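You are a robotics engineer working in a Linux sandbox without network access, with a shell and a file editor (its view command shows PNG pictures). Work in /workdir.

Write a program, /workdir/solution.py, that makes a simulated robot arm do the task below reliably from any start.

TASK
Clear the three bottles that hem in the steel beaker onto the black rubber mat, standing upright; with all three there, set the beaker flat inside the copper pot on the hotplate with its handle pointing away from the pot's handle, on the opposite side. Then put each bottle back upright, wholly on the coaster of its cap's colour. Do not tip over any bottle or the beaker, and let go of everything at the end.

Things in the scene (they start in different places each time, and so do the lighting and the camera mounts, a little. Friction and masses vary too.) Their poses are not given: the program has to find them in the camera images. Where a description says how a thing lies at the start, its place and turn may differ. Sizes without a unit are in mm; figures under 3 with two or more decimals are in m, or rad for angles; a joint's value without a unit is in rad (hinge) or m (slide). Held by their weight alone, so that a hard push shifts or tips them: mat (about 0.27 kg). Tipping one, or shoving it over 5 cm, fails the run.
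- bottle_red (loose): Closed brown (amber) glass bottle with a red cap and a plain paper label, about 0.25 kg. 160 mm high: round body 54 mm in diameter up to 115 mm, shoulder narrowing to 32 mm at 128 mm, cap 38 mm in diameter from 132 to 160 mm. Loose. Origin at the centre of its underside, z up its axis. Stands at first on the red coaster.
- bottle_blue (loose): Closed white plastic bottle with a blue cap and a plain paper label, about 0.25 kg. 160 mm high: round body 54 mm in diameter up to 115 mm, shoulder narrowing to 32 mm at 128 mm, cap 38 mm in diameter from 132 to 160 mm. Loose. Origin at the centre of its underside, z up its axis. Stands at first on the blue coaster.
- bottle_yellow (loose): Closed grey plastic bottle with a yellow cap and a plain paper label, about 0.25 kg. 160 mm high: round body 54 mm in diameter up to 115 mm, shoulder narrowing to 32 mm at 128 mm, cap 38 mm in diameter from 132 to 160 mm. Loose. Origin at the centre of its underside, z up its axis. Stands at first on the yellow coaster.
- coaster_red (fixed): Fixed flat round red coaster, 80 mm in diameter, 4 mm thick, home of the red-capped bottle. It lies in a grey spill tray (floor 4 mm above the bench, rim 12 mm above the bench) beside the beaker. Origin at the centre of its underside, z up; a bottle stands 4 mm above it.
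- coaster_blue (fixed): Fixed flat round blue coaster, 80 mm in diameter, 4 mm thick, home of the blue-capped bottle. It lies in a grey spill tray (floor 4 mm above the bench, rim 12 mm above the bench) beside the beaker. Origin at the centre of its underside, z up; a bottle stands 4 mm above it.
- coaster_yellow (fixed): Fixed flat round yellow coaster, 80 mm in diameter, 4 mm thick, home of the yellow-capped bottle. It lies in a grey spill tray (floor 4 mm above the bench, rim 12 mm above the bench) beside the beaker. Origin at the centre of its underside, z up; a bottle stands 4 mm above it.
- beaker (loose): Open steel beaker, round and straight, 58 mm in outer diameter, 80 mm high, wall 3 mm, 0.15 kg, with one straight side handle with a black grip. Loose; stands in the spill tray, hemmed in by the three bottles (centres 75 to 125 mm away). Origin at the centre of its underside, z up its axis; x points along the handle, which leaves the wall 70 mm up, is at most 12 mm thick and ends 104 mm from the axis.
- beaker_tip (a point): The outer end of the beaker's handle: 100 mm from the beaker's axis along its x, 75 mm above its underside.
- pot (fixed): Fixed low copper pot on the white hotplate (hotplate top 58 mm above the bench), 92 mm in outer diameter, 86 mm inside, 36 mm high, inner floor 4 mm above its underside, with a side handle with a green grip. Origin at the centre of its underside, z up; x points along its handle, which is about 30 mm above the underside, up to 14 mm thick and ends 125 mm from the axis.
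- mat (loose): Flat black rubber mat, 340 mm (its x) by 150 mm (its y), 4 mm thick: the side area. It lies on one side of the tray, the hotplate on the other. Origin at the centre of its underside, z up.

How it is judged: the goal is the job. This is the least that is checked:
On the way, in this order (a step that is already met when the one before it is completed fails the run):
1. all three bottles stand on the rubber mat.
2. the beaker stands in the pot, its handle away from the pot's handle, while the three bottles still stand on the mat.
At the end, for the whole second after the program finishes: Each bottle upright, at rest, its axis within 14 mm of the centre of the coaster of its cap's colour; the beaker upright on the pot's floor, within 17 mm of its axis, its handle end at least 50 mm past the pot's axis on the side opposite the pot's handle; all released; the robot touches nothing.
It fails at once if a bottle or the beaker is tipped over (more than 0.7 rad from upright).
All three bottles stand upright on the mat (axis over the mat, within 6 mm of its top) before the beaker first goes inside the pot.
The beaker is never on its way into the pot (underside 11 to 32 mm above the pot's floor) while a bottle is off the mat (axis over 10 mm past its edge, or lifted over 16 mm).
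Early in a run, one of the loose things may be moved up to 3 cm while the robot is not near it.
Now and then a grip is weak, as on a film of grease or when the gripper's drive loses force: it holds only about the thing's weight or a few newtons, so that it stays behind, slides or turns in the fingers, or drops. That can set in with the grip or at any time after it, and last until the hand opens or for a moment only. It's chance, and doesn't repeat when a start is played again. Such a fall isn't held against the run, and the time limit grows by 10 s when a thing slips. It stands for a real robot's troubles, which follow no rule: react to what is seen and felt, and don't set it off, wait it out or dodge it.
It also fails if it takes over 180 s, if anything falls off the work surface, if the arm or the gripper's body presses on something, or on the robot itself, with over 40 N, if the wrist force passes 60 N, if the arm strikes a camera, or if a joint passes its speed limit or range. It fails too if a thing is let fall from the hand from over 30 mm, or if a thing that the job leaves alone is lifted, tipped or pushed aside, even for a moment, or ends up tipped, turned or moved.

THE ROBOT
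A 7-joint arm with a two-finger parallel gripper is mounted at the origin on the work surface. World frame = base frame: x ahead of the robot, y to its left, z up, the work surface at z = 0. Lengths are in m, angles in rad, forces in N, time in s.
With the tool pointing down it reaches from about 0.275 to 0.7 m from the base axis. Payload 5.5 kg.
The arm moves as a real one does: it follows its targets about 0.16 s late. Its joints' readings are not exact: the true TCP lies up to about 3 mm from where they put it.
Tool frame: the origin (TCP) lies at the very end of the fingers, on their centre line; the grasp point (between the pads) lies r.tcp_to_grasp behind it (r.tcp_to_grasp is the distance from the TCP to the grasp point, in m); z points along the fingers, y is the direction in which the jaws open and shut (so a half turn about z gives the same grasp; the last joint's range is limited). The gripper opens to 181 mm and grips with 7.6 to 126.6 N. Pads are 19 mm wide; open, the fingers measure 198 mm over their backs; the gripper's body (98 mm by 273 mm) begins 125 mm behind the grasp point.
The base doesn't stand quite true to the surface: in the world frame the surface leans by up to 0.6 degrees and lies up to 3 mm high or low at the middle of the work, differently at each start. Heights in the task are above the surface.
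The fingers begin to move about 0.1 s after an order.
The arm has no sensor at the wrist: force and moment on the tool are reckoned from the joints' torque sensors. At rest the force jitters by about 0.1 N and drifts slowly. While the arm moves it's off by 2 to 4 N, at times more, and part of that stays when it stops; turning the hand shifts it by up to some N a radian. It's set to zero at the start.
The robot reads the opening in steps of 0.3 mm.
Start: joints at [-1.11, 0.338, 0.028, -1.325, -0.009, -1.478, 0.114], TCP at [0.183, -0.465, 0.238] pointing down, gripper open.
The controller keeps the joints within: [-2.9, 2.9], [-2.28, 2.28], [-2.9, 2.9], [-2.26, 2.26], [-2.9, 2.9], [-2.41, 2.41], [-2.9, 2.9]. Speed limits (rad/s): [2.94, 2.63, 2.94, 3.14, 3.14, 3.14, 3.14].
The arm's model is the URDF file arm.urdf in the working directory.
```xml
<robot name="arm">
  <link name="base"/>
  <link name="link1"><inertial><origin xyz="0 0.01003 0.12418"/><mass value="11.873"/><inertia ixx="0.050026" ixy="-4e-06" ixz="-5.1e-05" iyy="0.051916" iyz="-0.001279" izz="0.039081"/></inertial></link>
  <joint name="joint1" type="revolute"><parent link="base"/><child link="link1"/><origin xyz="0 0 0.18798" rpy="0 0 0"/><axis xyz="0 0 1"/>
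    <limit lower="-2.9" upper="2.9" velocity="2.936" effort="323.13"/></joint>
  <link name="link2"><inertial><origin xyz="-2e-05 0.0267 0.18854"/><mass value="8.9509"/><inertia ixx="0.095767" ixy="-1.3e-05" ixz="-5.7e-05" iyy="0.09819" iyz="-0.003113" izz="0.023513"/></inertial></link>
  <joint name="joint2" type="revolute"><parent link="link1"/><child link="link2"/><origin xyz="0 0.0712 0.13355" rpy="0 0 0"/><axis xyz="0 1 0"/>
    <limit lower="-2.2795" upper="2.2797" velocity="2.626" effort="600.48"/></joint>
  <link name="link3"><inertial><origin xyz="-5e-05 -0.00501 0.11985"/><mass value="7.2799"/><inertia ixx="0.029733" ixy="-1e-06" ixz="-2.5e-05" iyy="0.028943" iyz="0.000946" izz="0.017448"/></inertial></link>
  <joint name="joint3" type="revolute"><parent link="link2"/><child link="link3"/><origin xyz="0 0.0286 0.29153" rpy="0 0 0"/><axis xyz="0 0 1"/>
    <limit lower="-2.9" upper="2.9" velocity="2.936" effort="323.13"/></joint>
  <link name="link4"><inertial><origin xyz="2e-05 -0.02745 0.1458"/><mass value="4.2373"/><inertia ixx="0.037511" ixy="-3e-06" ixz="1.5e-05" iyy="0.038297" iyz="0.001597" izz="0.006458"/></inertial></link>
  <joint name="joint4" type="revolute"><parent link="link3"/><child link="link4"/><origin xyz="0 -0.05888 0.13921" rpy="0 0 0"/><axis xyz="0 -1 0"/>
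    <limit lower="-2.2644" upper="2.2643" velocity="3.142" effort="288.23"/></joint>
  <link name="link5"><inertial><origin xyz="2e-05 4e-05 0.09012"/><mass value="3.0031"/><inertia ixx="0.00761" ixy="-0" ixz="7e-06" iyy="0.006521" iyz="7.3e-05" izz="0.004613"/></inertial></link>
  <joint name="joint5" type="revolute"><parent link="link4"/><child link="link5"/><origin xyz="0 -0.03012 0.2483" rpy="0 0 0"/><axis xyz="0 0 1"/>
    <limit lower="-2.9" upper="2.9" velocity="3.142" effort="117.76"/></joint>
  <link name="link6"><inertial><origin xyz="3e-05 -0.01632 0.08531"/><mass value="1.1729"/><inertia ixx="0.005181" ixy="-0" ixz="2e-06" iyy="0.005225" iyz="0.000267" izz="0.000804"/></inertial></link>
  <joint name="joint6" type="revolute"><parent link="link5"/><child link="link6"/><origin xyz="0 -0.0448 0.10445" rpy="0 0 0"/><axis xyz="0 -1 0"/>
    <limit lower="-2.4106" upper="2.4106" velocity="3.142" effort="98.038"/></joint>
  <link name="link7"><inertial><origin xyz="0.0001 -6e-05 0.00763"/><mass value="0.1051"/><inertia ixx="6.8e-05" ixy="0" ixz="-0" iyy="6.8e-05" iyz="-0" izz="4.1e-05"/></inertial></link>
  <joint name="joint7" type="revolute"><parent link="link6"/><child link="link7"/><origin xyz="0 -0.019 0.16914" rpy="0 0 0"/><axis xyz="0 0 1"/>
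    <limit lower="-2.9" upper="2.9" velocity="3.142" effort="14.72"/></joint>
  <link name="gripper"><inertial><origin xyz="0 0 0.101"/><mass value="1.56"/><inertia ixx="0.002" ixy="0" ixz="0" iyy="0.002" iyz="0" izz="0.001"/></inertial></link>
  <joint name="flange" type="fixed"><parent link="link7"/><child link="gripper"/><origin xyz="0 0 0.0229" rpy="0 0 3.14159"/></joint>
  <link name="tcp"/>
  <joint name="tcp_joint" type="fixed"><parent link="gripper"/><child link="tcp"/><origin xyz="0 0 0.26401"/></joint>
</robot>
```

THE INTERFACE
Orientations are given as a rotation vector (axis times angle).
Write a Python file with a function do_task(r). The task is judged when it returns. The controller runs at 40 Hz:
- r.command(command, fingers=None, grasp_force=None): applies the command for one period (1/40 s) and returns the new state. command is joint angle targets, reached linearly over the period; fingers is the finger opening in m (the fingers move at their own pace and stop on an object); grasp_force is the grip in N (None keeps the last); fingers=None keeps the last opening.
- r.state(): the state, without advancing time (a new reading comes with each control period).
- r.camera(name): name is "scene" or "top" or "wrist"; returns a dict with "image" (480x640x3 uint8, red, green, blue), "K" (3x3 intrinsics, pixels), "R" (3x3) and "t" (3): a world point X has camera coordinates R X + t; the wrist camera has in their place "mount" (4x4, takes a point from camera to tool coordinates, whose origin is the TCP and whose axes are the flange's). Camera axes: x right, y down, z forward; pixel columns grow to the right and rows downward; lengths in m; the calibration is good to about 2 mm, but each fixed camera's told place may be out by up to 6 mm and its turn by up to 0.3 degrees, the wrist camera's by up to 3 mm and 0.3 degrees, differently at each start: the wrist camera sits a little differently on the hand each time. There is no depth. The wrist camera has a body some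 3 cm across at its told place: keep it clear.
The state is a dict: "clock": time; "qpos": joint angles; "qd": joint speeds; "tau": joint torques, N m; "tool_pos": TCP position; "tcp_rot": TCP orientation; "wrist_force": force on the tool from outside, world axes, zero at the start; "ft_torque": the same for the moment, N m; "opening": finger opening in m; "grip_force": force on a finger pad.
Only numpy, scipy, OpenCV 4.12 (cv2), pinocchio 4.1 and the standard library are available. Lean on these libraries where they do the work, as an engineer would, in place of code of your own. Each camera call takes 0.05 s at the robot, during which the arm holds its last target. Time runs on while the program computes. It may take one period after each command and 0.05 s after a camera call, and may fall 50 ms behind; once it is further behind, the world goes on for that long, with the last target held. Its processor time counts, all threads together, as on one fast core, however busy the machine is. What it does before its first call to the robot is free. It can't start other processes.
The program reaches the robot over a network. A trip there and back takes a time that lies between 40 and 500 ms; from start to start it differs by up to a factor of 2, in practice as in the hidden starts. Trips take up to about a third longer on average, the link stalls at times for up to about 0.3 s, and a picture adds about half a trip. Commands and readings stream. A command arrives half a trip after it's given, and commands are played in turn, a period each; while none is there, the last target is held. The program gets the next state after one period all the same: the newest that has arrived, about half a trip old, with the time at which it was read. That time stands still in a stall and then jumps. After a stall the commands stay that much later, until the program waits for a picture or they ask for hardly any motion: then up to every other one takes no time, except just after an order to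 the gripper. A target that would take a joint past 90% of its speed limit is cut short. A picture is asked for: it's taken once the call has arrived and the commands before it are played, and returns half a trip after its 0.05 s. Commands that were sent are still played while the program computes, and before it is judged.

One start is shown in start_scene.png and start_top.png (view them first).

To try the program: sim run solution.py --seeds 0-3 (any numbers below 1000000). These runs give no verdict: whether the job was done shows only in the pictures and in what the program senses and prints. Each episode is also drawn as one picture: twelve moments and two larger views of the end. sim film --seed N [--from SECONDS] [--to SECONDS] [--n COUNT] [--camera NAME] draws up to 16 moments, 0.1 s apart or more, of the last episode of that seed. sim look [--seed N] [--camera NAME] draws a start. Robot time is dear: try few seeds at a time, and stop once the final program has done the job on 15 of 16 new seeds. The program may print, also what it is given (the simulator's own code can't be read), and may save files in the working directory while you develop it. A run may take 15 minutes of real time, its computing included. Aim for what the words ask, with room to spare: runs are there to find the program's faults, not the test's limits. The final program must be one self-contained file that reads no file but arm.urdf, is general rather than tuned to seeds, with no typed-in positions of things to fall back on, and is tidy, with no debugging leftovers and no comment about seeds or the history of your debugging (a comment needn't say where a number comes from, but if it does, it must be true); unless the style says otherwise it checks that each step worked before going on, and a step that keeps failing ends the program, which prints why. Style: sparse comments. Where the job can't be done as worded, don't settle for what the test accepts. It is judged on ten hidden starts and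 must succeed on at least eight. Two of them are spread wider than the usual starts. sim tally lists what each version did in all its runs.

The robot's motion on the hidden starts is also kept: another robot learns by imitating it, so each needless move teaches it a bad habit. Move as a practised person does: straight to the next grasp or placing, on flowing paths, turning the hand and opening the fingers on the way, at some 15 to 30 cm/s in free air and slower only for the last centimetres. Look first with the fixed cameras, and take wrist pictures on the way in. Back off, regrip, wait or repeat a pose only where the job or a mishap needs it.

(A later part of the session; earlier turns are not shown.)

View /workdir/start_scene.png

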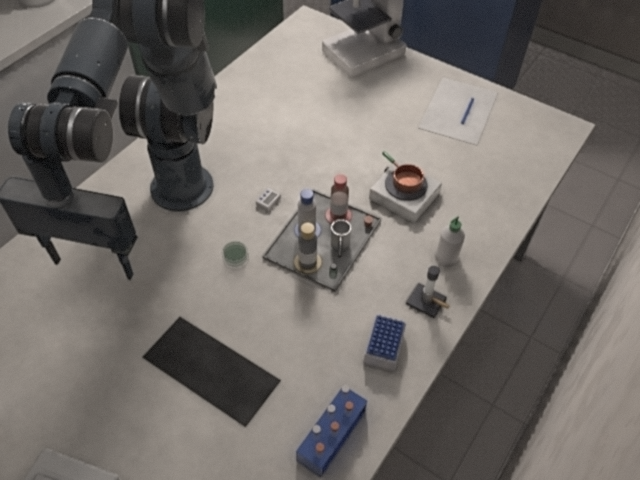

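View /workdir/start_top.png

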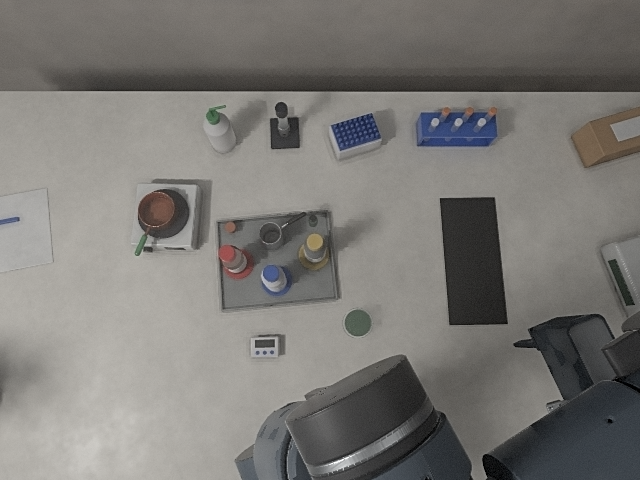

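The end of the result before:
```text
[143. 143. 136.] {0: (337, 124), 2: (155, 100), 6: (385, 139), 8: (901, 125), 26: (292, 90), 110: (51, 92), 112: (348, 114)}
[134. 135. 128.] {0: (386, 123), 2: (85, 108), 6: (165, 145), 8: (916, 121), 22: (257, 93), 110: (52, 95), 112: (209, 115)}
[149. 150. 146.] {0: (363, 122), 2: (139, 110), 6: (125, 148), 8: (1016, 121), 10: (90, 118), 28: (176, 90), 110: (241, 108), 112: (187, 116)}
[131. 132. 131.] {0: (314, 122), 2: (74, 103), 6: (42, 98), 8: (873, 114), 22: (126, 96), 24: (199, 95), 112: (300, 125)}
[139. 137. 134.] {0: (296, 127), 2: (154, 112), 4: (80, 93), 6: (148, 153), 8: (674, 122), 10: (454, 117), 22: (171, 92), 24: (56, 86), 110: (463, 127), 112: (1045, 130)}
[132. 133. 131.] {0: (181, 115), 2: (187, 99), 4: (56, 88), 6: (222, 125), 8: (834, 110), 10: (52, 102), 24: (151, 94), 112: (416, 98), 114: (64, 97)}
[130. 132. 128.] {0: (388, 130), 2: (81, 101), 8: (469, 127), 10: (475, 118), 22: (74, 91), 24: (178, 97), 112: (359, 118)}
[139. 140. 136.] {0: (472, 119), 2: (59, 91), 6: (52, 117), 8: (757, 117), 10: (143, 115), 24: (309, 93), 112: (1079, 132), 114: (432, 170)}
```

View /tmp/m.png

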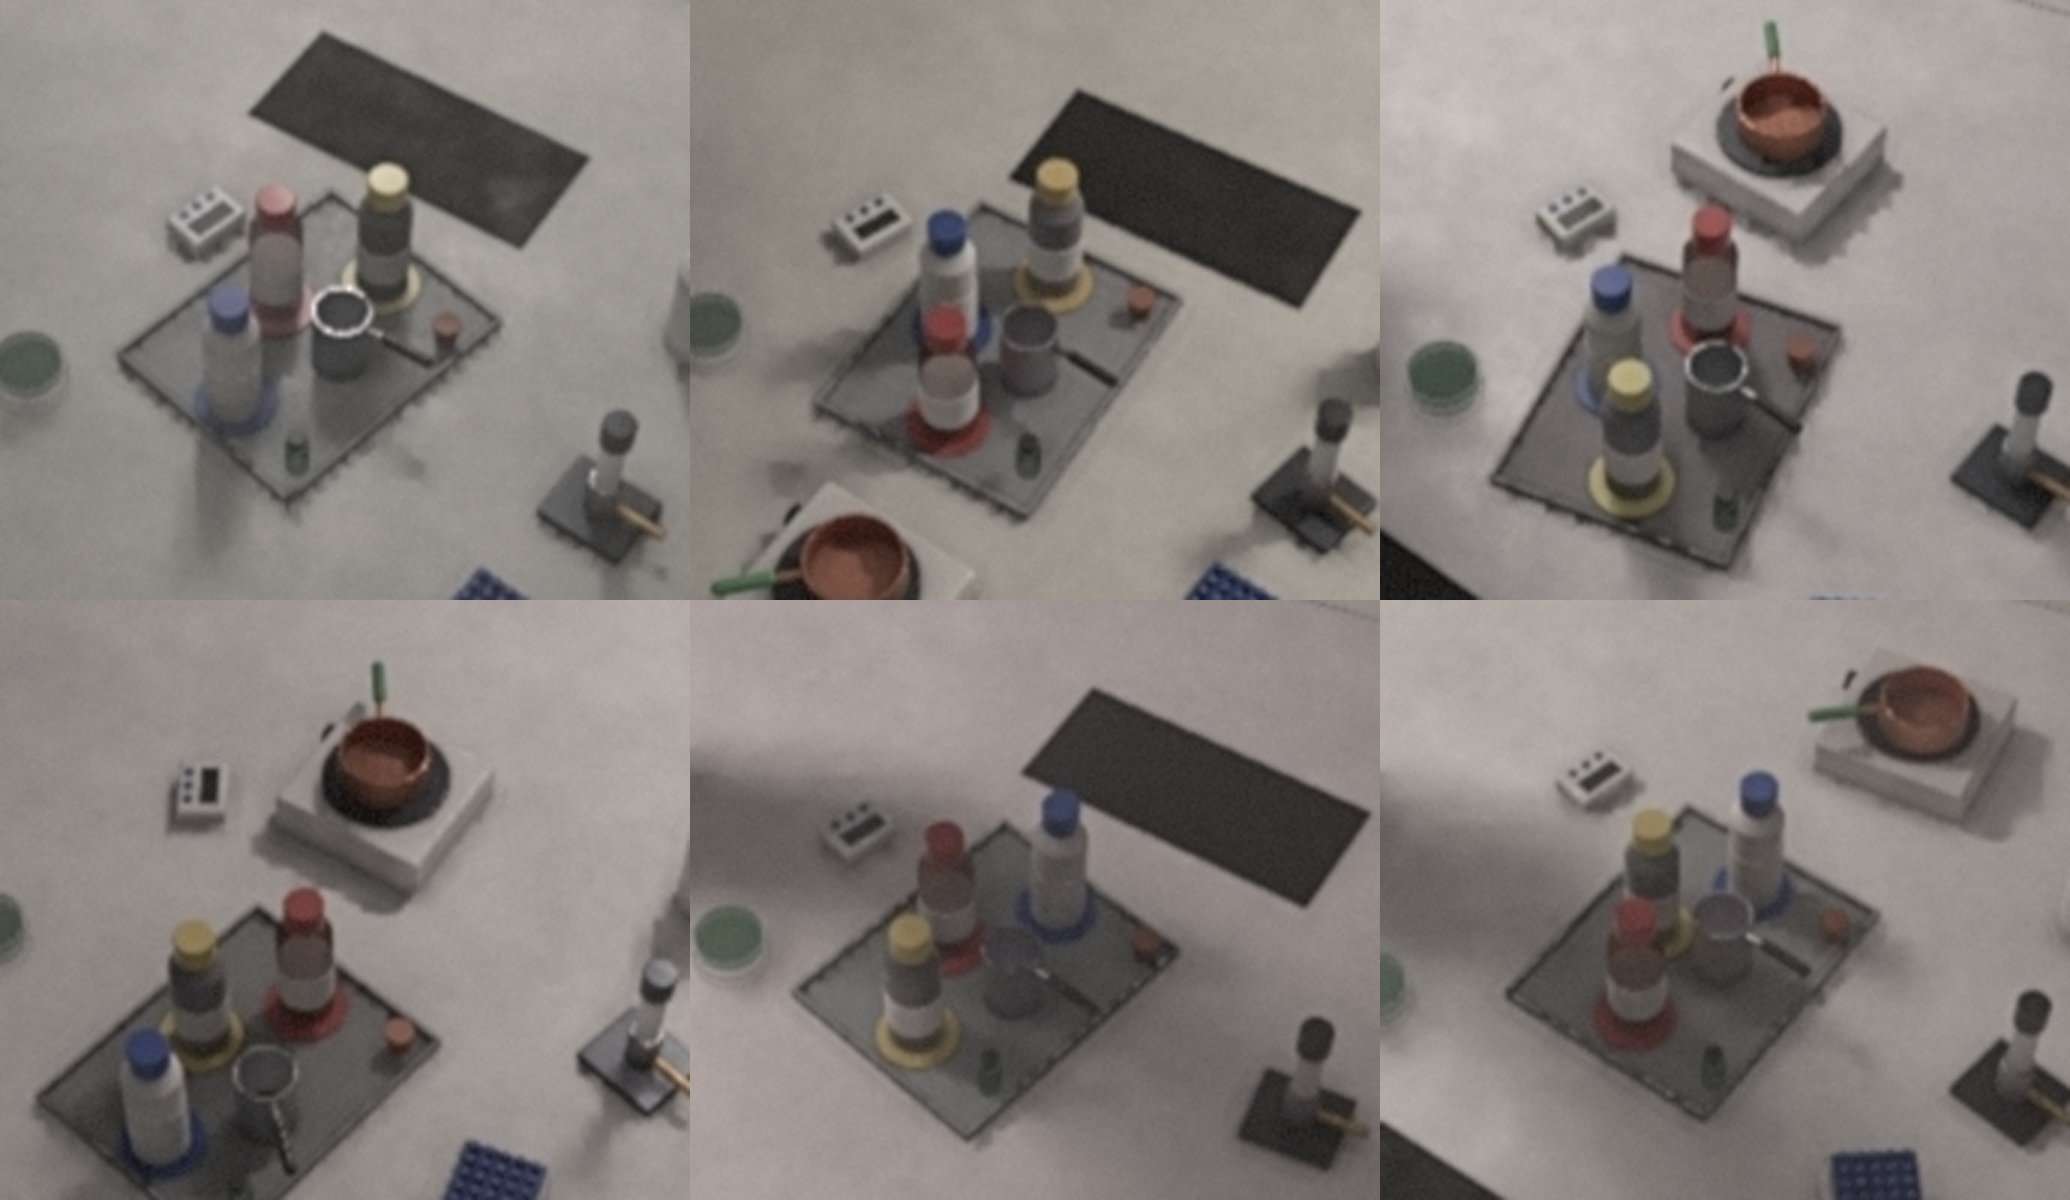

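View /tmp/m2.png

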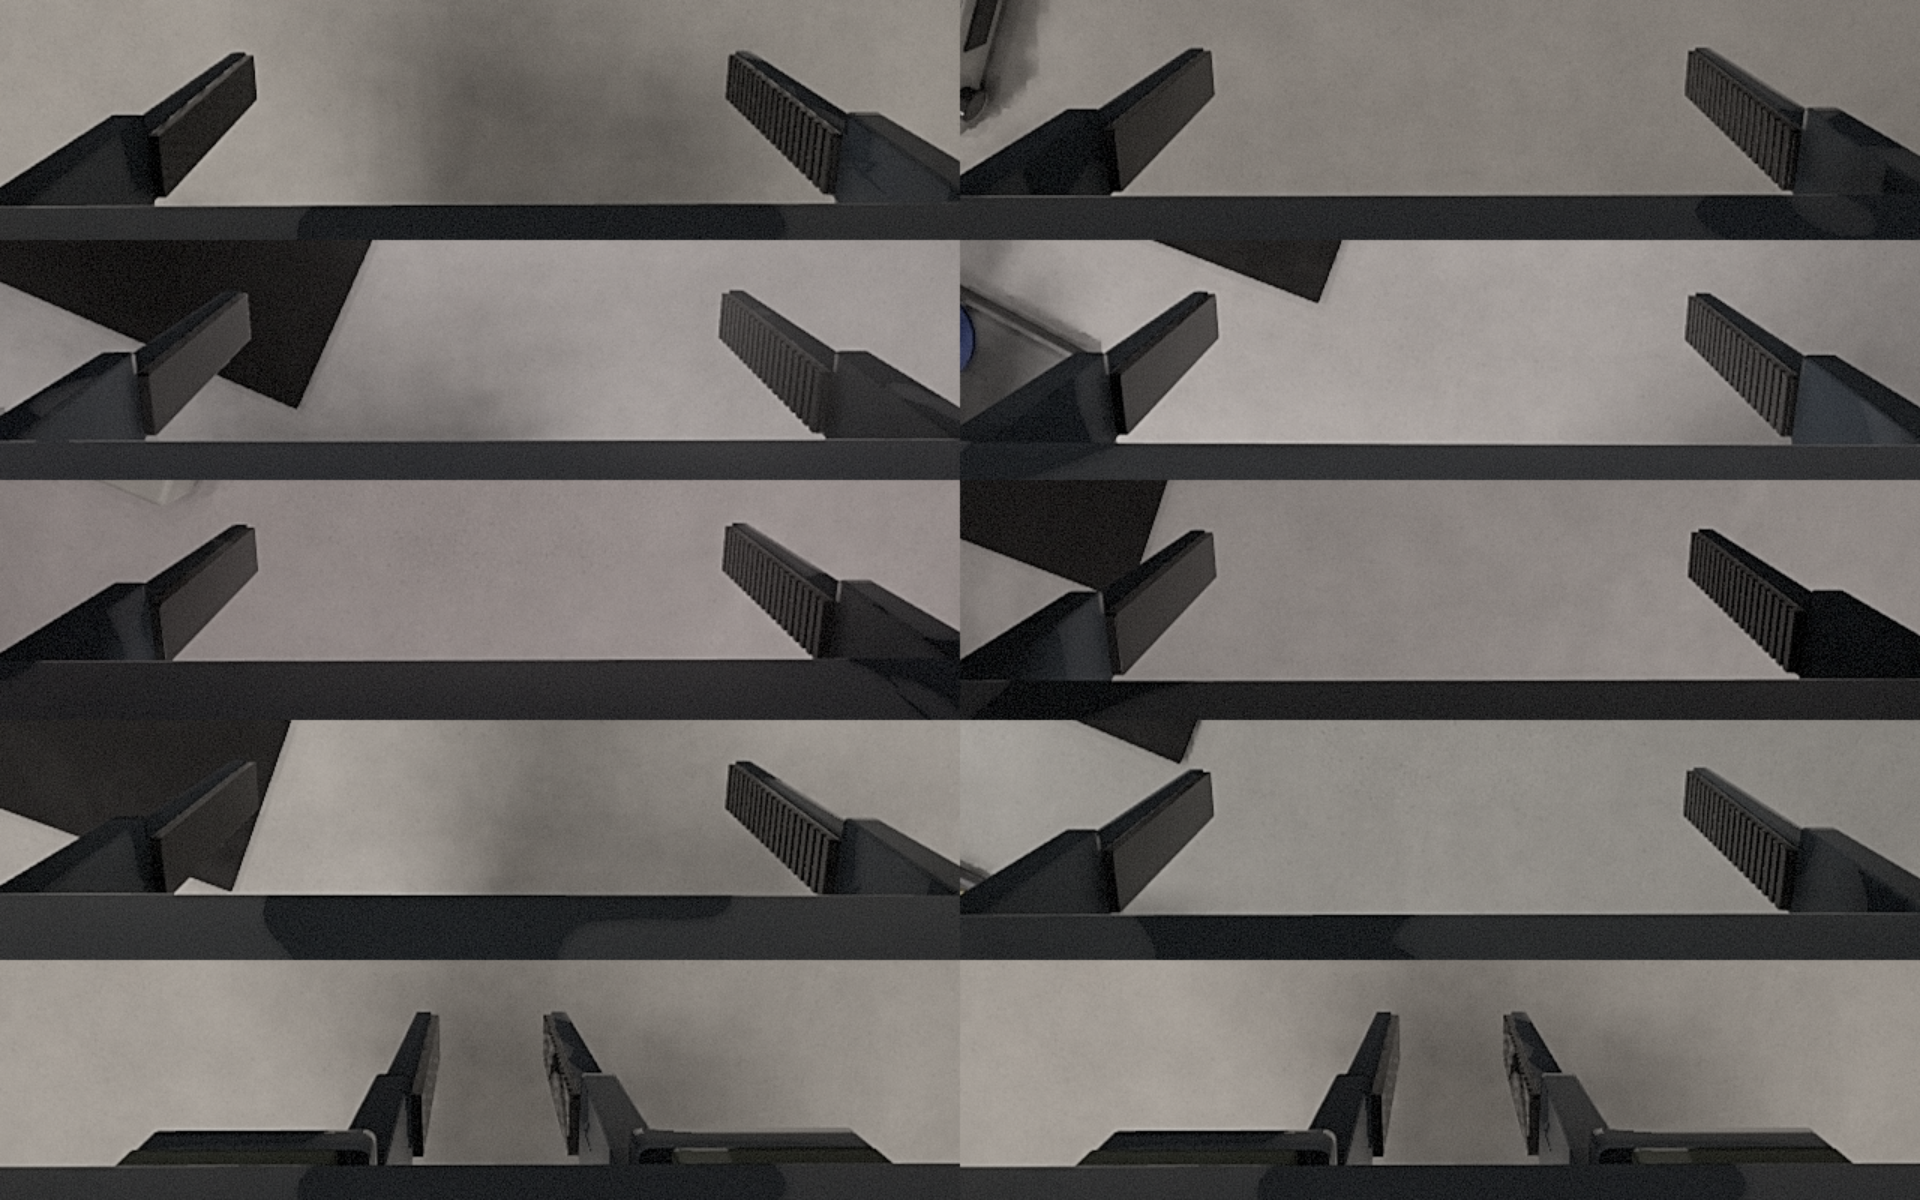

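```bash
cd /workdir; cat > p1.py <<'E'
"""Clear three bottles onto the mat, stand the beaker in the pot, return the bottles to their coasters."""
from dataclasses import dataclass
from itertools import permutations

import cv2
import numpy as np
import pinocchio as pin
from scipy.ndimage import uniform_filter1d

cv2.setNumThreads(1)

DT = 1 / 40
COLOURS = ("red", "blue", "yellow")
HUES = {"red": (0, 9), "blue": (224, 22), "yellow": (49, 15), "copper": (17, 11), "green": (130, 35)}

# Heights above the bench.
TRAY_Z, COASTER_Z, MAT_Z, POT_FLOOR_Z, POT_RIM_Z = 0.004, 0.008, 0.004, 0.062, 0.094
BOTTLE_H, BOTTLE_R, CAP_R, COASTER_R = 0.160, 0.027, 0.019, 0.040
BEAKER_H, BEAKER_R, HANDLE_Z, HANDLE_END = 0.080, 0.029, 0.074, 0.104
POT_R, POT_HANDLE_Z = 0.046, 0.088
MAT_SIZE = np.array([0.340, 0.150])
REACH = (0.29, 0.68)


class Failure(Exception):
    pass


def wrap(angle):
    return (angle + np.pi) % (2 * np.pi) - np.pi


def heading(angle):
    return np.stack([np.cos(angle), np.sin(angle)], -1)


def bearing(v):
    return np.arctan2(v[..., 1], v[..., 0])


def norm(v):
    return np.linalg.norm(v, axis=-1)


# ---------------------------------------------------------------- vision

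class Grid:
    """A horizontal raster in the world: columns run along x, rows along y."""

    def __init__(self, centre, half, step):
        self.step = step
        count = np.round(np.broadcast_to(half, 2) / step).astype(int)
        self.size = tuple(int(n) for n in 2 * count + 1)
        self.centre = np.asarray(centre, float)
        self.origin = self.centre - count * step

    def distance(self, point):
        x, y = (self.origin[i] - point[i] + self.step * np.arange(self.size[i], dtype=np.float32) for i in (0, 1))
        return np.hypot(x[None], y[:, None])

    def polar(self, radius):
        n = int(np.ceil(radius / self.step)) + 2
        y, x = np.mgrid[-n:n + 1, -n:n + 1] * self.step
        return np.hypot(x, y), np.arctan2(y, x)

    def mean(self, raster, inner, outer):
        rho, _ = self.polar(outer)
        kernel = (rho >= inner) & (rho <= outer)
        return correlate(raster, kernel / kernel.sum())

    def peak(self, score, allowed):
        row, col = np.unravel_index(np.argmax(np.where(allowed, score, -np.inf)), score.shape)
        return self.origin + self.step * np.array([col, row]), float(score[row, col])


def correlate(raster, kernel):
    return cv2.filter2D(raster, -1, kernel.astype(np.float32), borderType=cv2.BORDER_CONSTANT)


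class View:
    """One white-balanced picture with its projection."""

    def __init__(self, shot, state):
        if "mount" in shot:
            tool = pin.SE3(pin.exp3(np.asarray(state["tcp_rot"])), np.asarray(state["tool_pos"]))
            extrinsic = np.linalg.inv(tool.homogeneous @ shot["mount"])[:3]
        else:
            extrinsic = np.column_stack([shot["R"], shot["t"]])
        self.projection = shot["K"] @ extrinsic
        self.eye = -extrinsic[:, :3].T @ extrinsic[:, 3]
        sample = shot["image"][::8, ::8].reshape(-1, 3)
        bench = np.median(sample[sample[:, 1] >= np.percentile(sample[:, 1], 60)], axis=0)
        self.image = cv2.transform(cv2.GaussianBlur(shot["image"], (3, 3), 0.7), np.diag(150 / bench))
        self.grey = cv2.cvtColor(self.image, cv2.COLOR_RGB2GRAY).astype(np.float32) / 150
        hue, saturation, value = cv2.split(cv2.cvtColor(self.image, cv2.COLOR_RGB2HSV))
        level = np.arange(256, dtype=np.float32)
        self.hue = hue
        self.vivid = (cv2.LUT(saturation, np.clip((level - 25) / 50, 0, 1))
                      * cv2.LUT(value, np.clip((level - 25) / 25, 0, 1)))

    def colour(self, name):
        centre, width = HUES[name]
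        off = (2 * np.arange(256, dtype=np.float32) - centre + 180) % 360 - 180
        return cv2.LUT(self.hue, np.exp(-(off / width) ** 4)) * self.vivid

    def plane(self, channel, grid, z, fill=0.0):
        """Resample a channel onto the grid, as if all of it lay at height z."""
        cell = np.array([[grid.step, 0, grid.origin[0]], [0, grid.step, grid.origin[1]], [0, 0, z], [0, 0, 1]])
        return cv2.warpPerspective(channel, self.projection @ cell, grid.size,
                                   flags=cv2.INTER_LINEAR | cv2.WARP_INVERSE_MAP, borderValue=fill)

    def sample(self, channel, xy, z, fill=0.0):
        p = xy @ self.projection[:, :2].T + z * self.projection[:, 2] + self.projection[:, 3]
        return cv2.remap(channel, (p[..., :2] / p[..., 2:]).astype(np.float32), None, cv2.INTER_LINEAR,
                         borderValue=fill)


def workspace():
    grid = Grid((0.42, 0.0), (0.42, 0.78), 0.003)
    radius = grid.distance((0, 0))
    return grid, (radius > 0.2) & (radius < 0.78)


def spot(view, colour, grid, z, radius):
    """How much each cell looks like the centre of an isolated coloured disc at height z."""
    raster = view.plane(view.colour(colour), grid, z)
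    return grid.mean(raster, 0, radius) - grid.mean(raster, radius + 0.005, radius + 0.014)


def survey_bottle(top, scene, colour, grid, allowed):
    z = COASTER_Z + BOTTLE_H - 0.012
    above = spot(top, colour, grid, z, CAP_R)
    aside = cv2.dilate(spot(scene, colour, grid, z, CAP_R), np.ones((9, 9), np.uint8))
    return grid.peak(np.clip(above, 0, 1) * np.sqrt(np.clip(aside, 0.02, 1)), allowed)


def survey_pot(top, grid, allowed):
    xy, score = grid.peak(spot(top, "copper", grid, POT_RIM_Z - 0.010, POT_R), allowed)
    angles = np.radians(np.arange(360))
    rays = xy + heading(angles)[:, None] * np.linspace(0.075, 0.120, 16)[:, None]
    green = top.sample(top.colour("green"), rays, POT_HANDLE_Z).mean(1)
    near = abs(wrap(angles - angles[np.argmax(green)])) < 0.2
    if score < 0.3 or green.max() < 0.3:
        raise Failure("the pot and its handle are not in sight")
    return xy, bearing((green * near) @ heading(angles))


def survey_mat(top, grid):
    """Centre and long axis of the dark rectangle that has the mat's size, or None."""
    grey = top.plane(top.grey, grid, MAT_Z, 1.0)
    for level in (0.4, 0.5, 0.3, 0.6, 0.2):
        dark = cv2.morphologyEx((grey < level).astype(np.uint8), cv2.MORPH_OPEN, np.ones((7, 7), np.uint8))
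        for contour in cv2.findContours(dark, cv2.RETR_EXTERNAL, cv2.CHAIN_APPROX_SIMPLE)[0]:
            centre, (a, b), turn = cv2.minAreaRect(contour)
            size = grid.step * np.array([max(a, b), min(a, b)])
            if np.all(abs(size - MAT_SIZE) < 0.018) and cv2.contourArea(contour) > 0.75 * a * b:
                return grid.origin + grid.step * np.array(centre), np.radians(turn if a > b else turn + 90)
    return None


def slopes(raster, step):
    """Gradient per millimetre."""
    return [cv2.Sobel(raster, cv2.CV_32F, dx, 1 - dx, scale=1 / (8000 * step)) for dx in (1, 0)]


def find_disc(view, colour, guess, z, radius, search, far_side=False):
    """Centre of a coloured disc from its outline; the score is the share of the outline that was seen.

    far_side leaves out the arc towards the camera, where the wall of a tall thing hides the edge.
    """
    grid = Grid(guess, search + radius + 0.004, 0.001)
    gx, gy = slopes(cv2.GaussianBlur(view.plane(view.colour(colour), grid, z), (0, 0), 0.8), grid.step)
    size = np.hypot(gx, gy) + 0.05
    rho, theta = grid.polar(radius + 0.002)
    ring = np.exp(-((rho - radius) / 0.001) ** 2)
    if far_side:
        ring *= np.cos(theta - bearing(grid.centre - view.eye[:2])) > -0.25
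    ring /= ring.sum()
    score = -correlate(gx / size, ring * np.cos(theta)) - correlate(gy / size, ring * np.sin(theta))
    return grid.peak(score, grid.distance(guess) <= search)


def find_beaker(view, guess, base, search, step=0.001):
    """Axis, handle direction and score of the best steel rim that has a black grip beside it."""
    grid = Grid(guess, search + BEAKER_R + 0.006, step)
    gx, gy = slopes(view.plane(view.grey, grid, base + BEAKER_H), step)
    energy = gx * gx + gy * gy + (1.5e-5 / step) ** 2
    rho, theta = grid.polar(BEAKER_R + 0.002)
    ring = np.exp(-((rho - BEAKER_R + 0.0015) / max(0.0022, step)) ** 4)
    ring /= ring.sum()
    rims = (correlate((gx * gx - gy * gy) / energy, ring * np.cos(2 * theta))
            + correlate(2 * gx * gy / energy, ring * np.sin(2 * theta)))
    rims -= grid.mean(view.plane(view.vivid, grid, base + BEAKER_H), 0, BEAKER_R) / 2
    allowed = grid.distance(guess) <= search
    angles = np.radians(np.arange(0, 360, 1.5))
    rays = heading(angles)[:, None] * np.linspace(0.055, 0.098, 12)[:, None]
    across = 0.010 * heading(angles + np.pi / 2)[:, None]
    found = []
    for _ in range(4):
        xy, rim = grid.peak(rims, allowed)
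        allowed &= grid.distance(xy) > 0.008
        left, grip, right = (view.sample(view.grey, xy + rays + k * across, base + HANDLE_Z) for k in (-1, 0, 1))
        sides = np.minimum(left, right)
        contrast = uniform_filter1d(np.clip((sides - grip) / (sides + 0.05), 0, 0.5).mean(1), 5, mode="wrap")
        near = abs(wrap(angles - angles[np.argmax(contrast)])) < 0.15
        found.append((xy, bearing((contrast * near) @ heading(angles)), max(rim, 0) * 2 * contrast.max()))
    return max(found, key=lambda f: f[2])
E
cat > t1.py <<'E'
import pickle,time,sys
from p1 import *
np.set_printoptions(precision=3,suppress=True)
for i in range(8):
    d=pickle.load(open(f'data/cap{i}.pkl','rb'));t=time.process_time()
    top,scene=View(d['top'],None),View(d['scene'],None);g,a=workspace()
    b=[survey_bottle(top,scene,c,g,a) for c in COLOURS]
    pot=survey_pot(top,g,a);mat=survey_mat(top,g)
    c=np.mean([x[0] for x in b],0)
    bk=find_beaker(top,c,TRAY_Z,0.14,0.002)
    print(i,round(time.process_time()-t,3),[(x[0],round(x[1],2)) for x in b],'\n  pot',pot,norm(pot[0]),'mat',mat,'\n  bk',bk,[round(norm(bk[0]-x[0]),3) for x in b])
    print('  co',[(lambda f:(f[0]-x[0],round(f[1],2)))(find_disc(top,cc,x[0],COASTER_Z,COASTER_R,0.04)) for cc,x in zip(COLOURS,b)])
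E
python3 t1.py | sed 's/array//g;s/np.float64//g'
```

```text
0 0.189 [(([0.453, 0.072]), 0.63), (([ 0.486, -0.051]), 0.69), (([0.528, 0.15 ]), 0.58)] 
  pot (([ 0.558, -0.432]), (-2.3689295450653565)) 0.7056826482208558 mat (([0.45 , 0.346]), (0.0)) 
  bk (([0.539, 0.053]), (-0.054469892327341715), np.float32(0.621866)) [(0.088), (0.117), (0.098)]
  co [(([ 0.001, -0.002]), 0.62), (([-0.001,  0.004]), 0.46), (([-0.003,  0.001]), 0.45)]
1 0.135 [(([ 0.525, -0.075]), 0.77), (([0.462, 0.018]), 0.81), (([0.51 , 0.129]), 0.62)] 
  pot (([ 0.573, -0.285]), (-2.3591245184144705)) 0.639964061490956 mat (([0.563, 0.301]), (0.05549850445065074)) 
  bk (([0.553, 0.016]), (-0.08808723289495832), np.float32(0.5226662)) [(0.095), (0.091), (0.121)]
  co [(([-0.003,  0.002]), 0.56), (([-0.001,  0.004]), 0.59), (([ 0.003, -0.004]), 0.5)]
2 0.13 [(([0.501, 0.096]), 0.74), (([ 0.465, -0.012]), 0.8), (([ 0.537, -0.093]), 0.66)] 
  pot (([0.438, 0.327]), (2.229754753346032)) 0.5466013172322218 mat (([ 0.421, -0.34 ]), (3.072259518296507)) 
  bk (([0.563, 0.011]), (-0.1383928415831594), np.float32(0.60869896)) [(0.105), (0.101), (0.107)]
  co [(([-0.005,  0.001]), 0.49), (([-0.005,  0.003]), 0.55), (([-0.003,  0.003]), 0.45)]
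3 0.13 [(([ 0.558, -0.03 ]), 0.83), (([ 0.531, -0.231]), 0.9), (([ 0.495, -0.114]), 0.79)] 
  pot (([0.489, 0.219]), (2.1879992779243143)) 0.5358003359461433 mat (([ 0.423, -0.433]), (3.141592653589793)) 
  bk (([ 0.594, -0.155]), (-0.7260982702505892), np.float32(0.6379362)) [(0.13), (0.099), (0.107)]
  co [(([-0.002,  0.   ]), 0.52), (([-0.003,  0.007]), 0.44), (([-0.003,  0.003]), 0.45)]
4 0.132 [(([0.441, 0.048]), 0.73), (([0.51 , 0.138]), 0.83), (([ 0.477, -0.06 ]), 0.71)] 
  pot (([ 0.444, -0.441]), (-2.269265658587221)) 0.6257930967979752 mat (([0.54 , 0.351]), (0.02438540929125708)) 
  bk (([0.524, 0.026]), (-0.13676676845927604), np.float32(0.44198644)) [(0.086), (0.113), (0.098)]
  co [(([-0.003, -0.005]), 0.6), (([-0.005, -0.002]), 0.49), (([ 0.   , -0.002]), 0.54)]
5 0.131 [(([ 0.504, -0.039]), 0.77), (([0.516, 0.153]), 0.87), (([0.459, 0.057]), 0.71)] 
  pot (([0.561, 0.408]), (-2.380627943807474)) 0.6936749959455076 mat (([ 0.537, -0.346]), (3.1252006307642466)) 
  bk (([0.533, 0.057]), (-0.06739818381668923), np.float32(0.27489582)) [(0.1), (0.097), (0.074)]
  co [(([-0.004, -0.001]), 0.57), (([-0.006,  0.   ]), 0.52), (([-0.003, -0.002]), 0.57)]
6 0.132 [(([ 0.528, -0.102]), 0.75), (([0.54 , 0.093]), 0.67), (([0.474, 0.003]), 0.62)] 
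  pot (([0.63 , 0.285]), (2.0673468683509766)) 0.6914658342969665 mat (([ 0.477, -0.308]), (3.126209303027114)) 
  bk (([ 0.59 , -0.008]), (0.47060271005535015), np.float32(0.61561716)) [(0.113), (0.113), (0.117)]
  co [(([-0.003,  0.003]), 0.56), (([-0.002,  0.   ]), 0.51), (([0.001, 0.002]), 0.55)]
7 0.13 [(([ 0.423, -0.036]), 0.62), (([0.492, 0.06 ]), 0.84), (([ 0.462, -0.15 ]), 0.74)] 
  pot (([0.534, 0.351]), (-3.0073732515972558)) 0.6390281683932251 mat (([ 0.514, -0.422]), (3.0878809554606392)) 
  bk (([ 0.505, -0.04 ]), (-0.08269408481830061), np.float32(0.6170518)) [(0.082), (0.101), (0.118)]
  co [(([-0.004,  0.003]), 0.62), (([-0.004, -0.003]), 0.52), (([0.   , 0.005]), 0.5)]
```

```bash
cd /workdir; python3 - <<'E'
s=open('p1.py').read()
a=s.index('def find_disc');b=s.index('def find_beaker')
s=s[:a]+'''def find_cylinder(view, colour, guess, top, height, radius, search):
    """Axis of an upright coloured cylinder from its outline; the score grows with the share seen."""
    grid = Grid(guess, search + radius + 0.004, 0.001)
    channel = view.colour(colour)
    rho, theta = grid.polar(radius + 0.002)
    ring = np.exp(-((rho - radius) / 0.001) ** 2)
    ring /= ring.sum()
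    # Where the wall faces the camera, the outline is its lower edge.
    facing = heading(theta) @ (view.eye[:2] - grid.centre) > radius
    score = 0
    for z, arc in ((top, ring * ~facing), (top - height, ring * facing)):
        gx, gy = slopes(cv2.GaussianBlur(view.plane(channel, grid, z), (0, 0), 0.8), grid.step)
        size = np.hypot(gx, gy) + 0.05
        score = score - correlate(gx / size, arc * np.cos(theta)) - correlate(gy / size, arc * np.sin(theta))
    return grid.peak(score, grid.distance(guess) <= search)


'''+s[b:]
s+='''

# ---------------------------------------------------------------- motion

CRUISE, CREEP, ACCEL, JOINT_SPEED = 0.28, 0.03, 0.8, 1.5
LEAD = 0.0
SHOULDER_Z, HAND_LENGTH, ARM_SPAN = 0.3215, 0.456, 0.772


def bezier(a, b, c, count):
    t = np.linspace(0, 1, count)[:, None]
    return (1 - t) ** 2 * np.asarray(a) + 2 * t * (1 - t) * np.asarray(b) + t ** 2 * np.asarray(c)


def arc_length(points):
    return np.concatenate([[0], np.cumsum(norm(np.diff(points, axis=0)))])


def along(stations, known, values):
    return np.column_stack([np.interp(stations, known, column) for column in values.T])


def track(start, end, bulge=0.0):
    """A plan-view curve that swings out sideways by bulge."""
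    side = heading(bearing(end - start) + np.pi / 2)
    return bezier(start, (start + end) / 2 + 2 * bulge * side, end, 40)


def hop(route, z0, z1, top, rise=0.0, fall=0.0):
    """Points (x, y, z, share of the route) up, along the route at height top, and down.

    The first rise and the last fall metres are vertical; the corners are rounded.
    """
    stations = arc_length(route)
    length = max(stations[-1], 1e-6)
    run = min(0.06, length / 2)
    up, down = min(z0 + rise, top), min(z1 + fall, top)
    profile = np.vstack([[0, z0], bezier([0, up], [0, top], [run, top], 12),
                         bezier([length - run, top], [length, top], [length, down], 12), [length, z1]])
    s = arc_length(profile)
    profile = along(np.linspace(0, s[-1], int(s[-1] / 0.004) + 4), s, profile)
    return np.column_stack([along(profile[:, 0], stations, route), profile[:, 1], profile[:, 0] / length])


class Arm:
    def __init__(self, r):
        self.model = pin.buildModelFromUrdf("arm.urdf")
        self.data = self.model.createData()
        self.tcp = self.model.getFrameId("tcp")
        self.r = r
        self.state = r.state()
        self.q = np.array(self.state["qpos"])

    def pose(self):
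        """Commanded TCP position and hand yaw."""
        pin.framesForwardKinematics(self.model, self.data, self.q)
        tool = self.data.oMf[self.tcp]
        return tool.translation.copy(), bearing(tool.rotation[:2, 0])

    def solve(self, q, position, yaw):
        """Hand pointing down; at the edge of the reach it leans outward just enough."""
        radius = norm(position[:2])
        reach = np.sqrt(ARM_SPAN ** 2 - (position[2] + HAND_LENGTH - SHOULDER_Z) ** 2)
        lean = 0.004 * np.logaddexp(0, (radius - reach) / 0.004) / HAND_LENGTH
        c, s = np.cos(yaw), np.sin(yaw)
        rotation = (pin.exp3(lean / radius * np.array([position[1], -position[0], 0]))
                    @ np.array([[c, s, 0], [s, -c, 0], [0, 0, -1]]))
        free = [0, 1, 3, 4, 5, 6]
        q = q.copy()
        for _ in range(20):
            jacobian = pin.computeFrameJacobian(self.model, self.data, q, self.tcp, pin.LOCAL_WORLD_ALIGNED)
            tool = self.data.oMf[self.tcp]
            error = np.concatenate([position - tool.translation, pin.log3(rotation @ tool.rotation.T)])
            q[free] += np.clip(np.linalg.solve(jacobian[:, free], error), -0.2, 0.2)
            if error @ error < 1e-6:
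                if np.all(abs(q) < self.model.upperPositionLimit - 0.03):
                    return q
                break
        raise Failure(f"the arm cannot reach {np.round(position, 3)}")

    def plan(self, path, yaw, creep=0.0):
        """Joint targets, one per period, along a hop; the last creep metres are slow."""
        start, start_yaw = self.pose()
        points, share = path[:, :3], path[:, 3]
        here, there = bearing(start), bearing(points[-1])
        turn = wrap(yaw - there) + there - wrap(start_yaw - here) - here
        joints = [self.q]
        for point, angle in zip(points[1:], start_yaw + turn * (share * share * (3 - 2 * share))[1:]):
            joints.append(self.solve(joints[-1], point, angle))
        joints = np.array(joints)

        s = arc_length(points) + 1e-7 * np.arange(len(points))
        bend = norm(np.gradient(np.gradient(points, s, axis=0), s, axis=0))
        limit = np.minimum(CRUISE, np.sqrt(ACCEL / (bend + 1e-6)))
        limit = np.minimum(limit, JOINT_SPEED / (abs(np.gradient(joints, s, axis=0)).max(1) + 1e-6))
        limit[s > s[-1] - creep] = CREEP
        limit[[0, -1]] = 0
        speed = np.sqrt((limit[None] ** 2 + 2 * ACCEL * abs(s[:, None] - s[None])).min(1))
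        times = np.concatenate([[0], np.cumsum(2 * np.diff(s) / (speed[1:] + speed[:-1]))])
        ticks = np.arange(-2 * DT, times[-1] + 4 * DT, DT)
        return uniform_filter1d(along(ticks, times, joints), 6, axis=0, mode="nearest")

    def send(self, q, fingers=None, force=None):
        self.state = self.r.command(q, fingers=fingers, grasp_force=force)

    def follow(self, targets, fingers=None, watch=None):
        """Play the targets; returns what watch reported if it cut the move short."""
        rates = np.gradient(targets, axis=0) / DT
        for i, q in enumerate(targets):
            self.q = q
            self.send(q + LEAD * rates[i], fingers)
            fingers = None
            event = watch and watch(self.state)
            if event:
                if event == "lost":
                    self.brake(targets[i:])
                return event
        return None

    def brake(self, targets):
        for step in np.cumsum(np.linspace(1, 0, 10)):
            self.q = along([step], np.arange(len(targets)), targets)[0]
            self.send(self.q)

    def hold(self, until, seconds):
        for _ in range(round(seconds / DT)):
            if until(self.state):
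                return True
            self.send(self.q)
        return False

    def look(self, name):
        if name == "wrist":
            self.hold(lambda s: abs(s["qpos"] - self.q).max() < 0.006 and abs(s["qd"]).max() < 0.04, 0.6)
        shot = self.r.camera(name)
        self.state = self.r.state()
        return View(shot, self.state)


# ---------------------------------------------------------------- task

GRIP_FORCE, TOUCH_FORCE, BUMP_FORCE = 15.0, 6.0, 20.0
LOW_CARRY, GAP = 0.060, 0.025
ABOVE_CAPS = COASTER_Z + BOTTLE_H + 0.030
TRIES = 4


@dataclass
class Thing:
    name: str
    xy: np.ndarray
    base: float
    height: float
    radius: float
    width: float
    grip_z: float
    handle: float = None
    astray: bool = False

    def outline(self):
        """Circles (x, y, radius) that cover it in plan view."""
        circles = [[*self.xy, self.radius]]
        if self.handle is not None:
            circles += [[*(self.xy + d * heading(self.handle)), 0.010] for d in np.linspace(0.04, HANDLE_END, 5)]
        return np.array(circles)


def gaps(points, radius, circles):
    return norm(points[..., None, :] - circles[:, :2]) - circles[:, 2] - radius


def clear_track(start, end, radius, circles):
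    """The straightest track that keeps its distance from the circles, or None."""
    needed = np.minimum(GAP, gaps(np.array([start, end]), radius, circles).min(0) - 0.003)
    for bulge in sorted(np.linspace(-0.12, 0.12, 17), key=abs):
        route = track(start, end, bulge)
        inner = min(REACH[0], norm(start), norm(end)) - 0.001
        outer = max(REACH[1], norm(start), norm(end)) + 0.001
        if np.all(gaps(route, radius, circles) >= needed) and inner < norm(route).min() and norm(route).max() < outer:
            return route
    return None


class Job:
    def __init__(self, r):
        self.arm = Arm(r)
        top, scene = self.arm.look("top"), self.arm.look("scene")
        self.grid, allowed = workspace()
        self.bottles, self.coasters = [], {}
        for colour in COLOURS:
            xy, score = survey_bottle(top, scene, colour, self.grid, allowed)
            if score < 0.1:
                raise Failure(f"the {colour} bottle is not in sight")
            self.bottles.append(Thing(colour, xy, COASTER_Z, BOTTLE_H, BOTTLE_R, 2 * CAP_R, 0.134))
            self.coasters[colour] = (find_cylinder(top, colour, xy, COASTER_Z, 0.002, COASTER_R, 0.04)[0], 0.0)
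        xy, handle, _ = find_beaker(top, np.mean([b.xy for b in self.bottles], 0), TRAY_Z, 0.14, 0.002)
        self.beaker = Thing("beaker", xy, TRAY_Z, BEAKER_H, BEAKER_R, 2 * BEAKER_R, 0.048, handle)
        self.things = self.bottles + [self.beaker]
        self.pot, self.pot_handle = survey_pot(top, self.grid, allowed)
        self.mat = survey_mat(top, self.grid)
        if self.mat is None:
            raise Failure("the mat is not in sight")

    def say(self, text):
        print(f"{self.arm.state['clock']:5.1f} s  {text}")

    def others(self, thing):
        return [t for t in self.things if t is not thing]

    # -- seeing

    def locate(self, view, thing, search):
        if thing is self.beaker:
            xy, handle, score = find_beaker(view, thing.xy, thing.base, search)
        else:
            handle = None
            xy, score = find_cylinder(view, thing.name, thing.xy, thing.base + BOTTLE_H, 0.028, CAP_R, search)
        self.say(f"   {thing.name} {np.round((xy - thing.xy) * 1000)} {score:.2f} {handle}")
        if score < (0.2 if thing is self.beaker else 0.4):
            return False
        thing.xy, thing.handle = xy, handle
        return True

    def note_surroundings(self, view, thing):
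        for other in self.others(thing):
            if norm(other.xy - thing.xy) < 0.17:
                self.locate(view, other, 0.042)
        for colour, (guess, best) in self.coasters.items():
            if norm(guess - thing.xy) < 0.17:
                xy, score = find_cylinder(view, colour, guess, COASTER_Z, 0.002, COASTER_R, 0.02)
                self.say(f"   coaster {colour} {np.round((xy - guess) * 1000)} {score:.2f}")
                if score > max(best, 0.3):
                    self.coasters[colour] = (xy, score)

    def sight(self, thing):
        """Come in above the thing and fix its place with the wrist camera."""
        for _ in range(3):
            hover = thing.xy
            self.travel(thing, thing.base + thing.height + 0.032)
            view = self.arm.look("wrist")
            if self.locate(view, thing, 0.045):
                self.note_surroundings(view, thing)
                return
        raise Failure(f"the {thing.name} is not found standing")

    # -- moving

    def jaw_opening(self, thing):
        return thing.width + 0.030

    def grasp_yaw(self, thing):
        """Jaws square to the beaker's handle; for a bottle, the least turn that leaves the fingers room."""
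        radial = bearing(thing.xy)
        if thing is self.beaker:
            final = wrap(self.pot_handle + np.pi - bearing(self.pot))
            first = wrap(thing.handle - radial)
            flipped = max(abs(wrap(first + np.pi)), abs(wrap(final + np.pi))) < max(abs(first), abs(final)) - 0.8
            return thing.handle + np.pi * flipped
        yaws = radial + np.linspace(-1.5, 1.5, 21)
        fingers = thing.xy + (self.jaw_opening(thing) / 2 + 0.004) * heading(yaws + np.array([[1], [-1]]) * np.pi / 2)
        tall = np.array([[*t.xy, t.radius] for t in self.bottles if t is not thing])
        room = gaps(fingers, 0.010, tall).min((0, 2))
        return yaws[np.argmax(np.minimum(room, 0.008) - 0.001 * abs(yaws - radial))]

    def travel(self, thing, z):
        """Empty-handed from wherever the hand is to height z over the thing."""
        start, _ = self.arm.pose()
        route = track(start[:2], thing.xy)
        passed = [t.base + t.height for t in self.things if gaps(route, 0.06, t.outline()).min() < 0.03]
        clear = max(passed) + 0.010
        near = [t.base + t.height for t in self.things if gaps(start[:2], 0.06, t.outline()).min() < 0.05]
        rise = max(0, max(near, default=0) + 0.008 - start[2])
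        top = max(clear + 0.030, z, min(start[2], clear + 0.06))
        path = hop(route, start[2], z, top, rise)
        self.arm.follow(self.arm.plan(path, self.grasp_yaw(thing)), self.jaw_opening(thing))

    def pick(self, thing):
        arm = self.arm
        start, _ = arm.pose()
        z = thing.base + thing.grip_z
        path = hop(track(start[:2], thing.xy), start[2], z, start[2], fall=thing.height - thing.grip_z + 0.008)
        rest = arm.state["wrist_force"][2]
        if arm.follow(arm.plan(path, self.grasp_yaw(thing)), watch=lambda s: s["wrist_force"][2] > rest + BUMP_FORCE):
            self.say(f"bumped into the {thing.name}")
            return False
        arm.send(arm.q, 0.0, GRIP_FORCE)
        if thing.base == COASTER_Z:
            self.mat = survey_mat(arm.look("top"), self.grid) or self.mat
        arm.hold(lambda s: s["opening"] < thing.width + 0.003 and s["grip_force"] > GRIP_FORCE / 2, 0.9)
        if abs(arm.state["opening"] - thing.width) > 0.004:
            self.say(f"missed the {thing.name}")
            return False
        return True

    def carry(self, thing, xy, z, yaw, clearance, fall, watch, creep=0.0):
        """Carry the thing to xy with its underside at z: round the others if there is a way, else over them."""
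        start, _ = self.arm.pose()
        tall = [t for t in self.others(thing) if t.base + t.height + GAP > clearance]
        route = clear_track(start[:2], xy, thing.radius, np.vstack([t.outline() for t in tall]))
        rise = 0.020
        if route is None:
            route = track(start[:2], xy)
            height = max(t.base + t.height for t in tall if gaps(route, thing.radius, t.outline()).min() < GAP)
            clearance, rise, fall = height + 0.035, height - thing.base, max(fall, height - z)
        path = hop(route, start[2], z + thing.grip_z, clearance + thing.grip_z, rise, fall)
        return self.arm.follow(self.arm.plan(path, yaw, creep), watch=watch)

    def watcher(self, thing, xy, base):
        """Reports the loss of the thing, or its touching down at xy."""
        forces = []

        def watch(s):
            if s["opening"] < thing.width - 0.007:
                thing.xy = np.array(s["tool_pos"][:2])
                return "lost"
            forces.append(s["wrist_force"][2])
            landing = norm(s["tool_pos"][:2] - xy) < 0.015 and s["tool_pos"][2] < base + thing.grip_z + 0.045
            if landing and len(forces) > 3 and forces[-1] > np.median(forces[-24:]) + TOUCH_FORCE:
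                return "touched"
            return None
        return watch

    def release(self, thing):
        arm = self.arm
        opening = self.jaw_opening(thing)
        arm.send(arm.q, opening)
        if not arm.hold(lambda s: s["opening"] > thing.width + 0.008, 1.5):
            raise Failure("the gripper does not open")

    def put(self, thing, xy, base):
        arm = self.arm
        watch = self.watcher(thing, xy, base)
        if thing is self.beaker:
            _, yaw = arm.pose()
            yaw += self.pot_handle + np.pi - thing.handle
            if self.carry(thing, xy, POT_RIM_Z + 0.030, yaw, POT_RIM_Z + 0.036, 0.0, watch):
                return False
            xy, score = find_cylinder(arm.look("wrist"), "copper", self.pot, POT_RIM_Z, 0.036, POT_R, 0.025)
            self.say(f"   pot {np.round((xy - self.pot) * 1000)} {score:.2f}")
            self.pot = xy
            watch = self.watcher(thing, xy, base)
            start, _ = arm.pose()
            path = hop(track(start[:2], xy), start[2], base - 0.012 + thing.grip_z, start[2], fall=0.052)
            event = arm.follow(arm.plan(path, yaw, 0.020), watch=watch)
            thing.handle = self.pot_handle + np.pi
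        else:
            event = self.carry(thing, xy, base - 0.012, bearing(xy), LOW_CARRY, 0.035, watch, 0.020)
        event = event or arm.hold(watch, 0.4)
        self.say(f"   {event} at {arm.state['tool_pos'][2] - base - thing.grip_z:.4f}")
        if event == "lost":
            return False
        arm.q = np.array(arm.state["qpos"])
        self.release(thing)
        thing.xy, thing.base = xy, base
        return self.locate(arm.look("wrist"), thing, 0.02)

    def transfer(self, thing, goal, base):
        for attempt in range(TRIES):
            self.sight(thing)
            if self.pick(thing) and self.put(thing, goal(), base):
                self.say(f"{thing.name} placed")
                return
            raise Failure("x")

    def slots(self):
        """Three places in a row on the mat, as near the bottles as the reach allows."""
        centre, axis = self.mat
        axis = heading(axis) * np.sign(heading(axis) @ centre)
        side = np.array([-axis[1], axis[0]])
        side *= np.sign(side @ centre)
        home = np.mean([xy for xy, _ in self.coasters.values()], 0)
        rows = [centre + np.outer(shift + spacing * np.arange(-1, 2), axis) - inward * side
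                for spacing in (0.100, 0.085) for inward in (0.0, 0.02)
                for shift in np.linspace(-1, 1, 5) * (0.120 - spacing)]
        return min(rows, key=lambda row: 20 * max(0, norm(row).max() - REACH[1])
                   + 20 * max(0, REACH[0] - norm(row).min())
                   + 2 * abs((row[1] - centre) @ side) - norm(row[1] - row[0]) + 0.1 * norm(row[1] - home))

    def assign(self, order):
        """The slot for each bottle that makes the tracks shortest."""
        slots = self.slots()

        def cost(choice):
            total, standing = 0.0, [t.outline() for t in order]
            for i, slot in enumerate(slots[list(choice)]):
                circles = np.vstack(standing[:i] + standing[i + 1:] + [self.beaker.outline()])
                route = clear_track(order[i].xy, slot, BOTTLE_R, circles)
                total += 1.0 if route is None else arc_length(route)[-1]
                standing[i] = np.array([[*slot, BOTTLE_R]])
            return total
        return min(permutations(range(3)), key=cost)

    def run(self):
        order = sorted(self.bottles, key=lambda b: norm(b.xy - self.mat[0]))
        for bottle, slot in zip(order, self.assign(order)):
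            self.transfer(bottle, lambda: self.slots()[slot], MAT_Z)
        self.transfer(self.beaker, lambda: self.pot, POT_FLOOR_Z)
        for bottle in reversed(order):
            self.transfer(bottle, lambda: self.coasters[bottle.name][0], COASTER_Z)
        start, yaw = self.arm.pose()
        self.arm.follow(self.arm.plan(hop(track(start[:2], start[:2]), start[2], ABOVE_CAPS + 0.02, ABOVE_CAPS + 0.02, 1), yaw))


def do_task(r):
    try:
        Job(r).run()
        print("done")
    except Failure as failure:
        print(f"stopped: {failure}")
'''
open('solution.py','w').write(s)
E
cat > devtail.py <<'E'

# ---- dev logging
import pickle, os, traceback
_do = do_task
class _Rec:
    def __init__(s, r): s.r=r; s.log=[]; s.shots=[]; s.tcp_to_grasp=r.tcp_to_grasp
    def state(s): return s.r.state()
    def command(s, q, fingers=None, grasp_force=None):
        st=s.r.command(q, fingers=fingers, grasp_force=grasp_force); s.log.append((np.array(q),fingers,st)); return st
    def camera(s, n):
        c=s.r.camera(n); s.shots.append((n,c,s.r.state(),len(s.log))); return c
def do_task(r):
    rec=_Rec(r)
    try: _do(rec)
    except Exception: print(traceback.format_exc())
    k=0
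    while True:
        try: f=open(f'data/run{k}.pkl','xb'); break
        except FileExistsError: k+=1
    pickle.dump((rec.log,rec.shots),f); f.close(); print('saved',k)
E
cat > fake.py <<'E'
# kinematic dry run: checks code paths and timing without robot time
import pickle,sys,time,numpy as np,pinocchio as pin
import solution as S
class R:
    tcp_to_grasp=.0115
    def __init__(s,d): s.d=d; s.s=dict(d['s']); s.m=pin.buildModelFromUrdf('arm.urdf'); s.dd=s.m.createData(); s.Q=[];s.P=[]
    def state(s): return s.s
    def camera(s,n): return s.d[n]
    def command(s,q,fingers=None,grasp_force=None):
        pin.framesForwardKinematics(s.m,s.dd,q);T=s.dd.oMf[s.m.getFrameId('tcp')]
        s.s=dict(s.s,qpos=q,tool_pos=T.translation.copy(),tcp_rot=pin.log3(T.rotation),clock=s.s['clock']+.025,grip_force=15)
        if fingers is not None: s.s['opening']=fingers or s.s['opening']-.03
        s.Q.append(q);s.P.append(T.translation.copy());return s.s
S.Job.locate=lambda *a,**k:True
S.Job.say=lambda *a:None
fc=S.find_cylinder
S.find_cylinder=lambda v,c,g,*a:(g,.9)
for i in range(8):
    r=R(pickle.load(open(f'data/cap{i}.pkl','rb')));t=time.process_time();S.do_task(r)
    Q=np.array(r.Q);P=np.array(r.P)
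    print(i,r.s['clock'],time.process_time()-t,abs(np.diff(Q,axis=0)).max(0).round(3)*40,abs(Q).max(0).round(2),S.norm(np.diff(P,axis=0)).max()*40,S.norm(P[:,:2]).max())
E
python3 fake.py
```

```text
done
0 47.0749999999984 0.3809840379999999 [0.72 0.76 0.   1.36 0.   0.76 1.2 ] [1.11 0.96 0.03 1.69 0.02 1.75 1.35] 0.280685982933128 0.7058509466143938
done
1 44.999999999998515 0.334589609 [0.72 0.68 0.   1.2  0.   0.68 1.52] [1.11 0.85 0.03 1.67 0.02 1.71 1.15] 0.2805267517187696 0.6767729684419774
done
2 47.84999999999835 0.345948503 [0.64 0.52 0.   0.88 0.   0.64 1.48] [1.11 0.74 0.03 1.67 0.02 1.6  1.66] 0.2801885064517278 0.642799636718848
done
3 47.0582999999984 0.34734742299999977 [0.6  0.6  0.   1.08 0.   0.64 0.76] [1.11 0.86 0.03 1.53 0.02 1.72 1.49] 0.2803357614217834 0.6794259533166653
done
4 47.48329999999837 0.3396399910000003 [0.72 0.72 0.   1.24 0.   0.68 1.44] [1.11 0.85 0.03 1.73 0.02 1.71 1.56] 0.28056772060336305 0.677280872037951
done
5 50.83329999999818 0.35778582699999983 [0.76 0.64 0.   1.16 0.   0.72 0.6 ] [1.11 0.91 0.03 1.8  0.02 1.73 0.32] 0.28047964796350994 0.693819949415417
done
6 46.749999999998415 0.33066918700000025 [0.6  0.6  0.   1.08 0.   0.72 1.52] [1.11 0.9  0.03 1.64 0.02 1.71 1.59] 0.28035845329508785 0.6916116259817104
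done
7 49.07499999999828 0.3388878609999999 [0.72 0.8  0.   1.44 0.   0.68 0.36] [1.11 0.93 0.03 1.79 0.02 1.78 0.54] 0.28076979372103217 0.694946632680682
```

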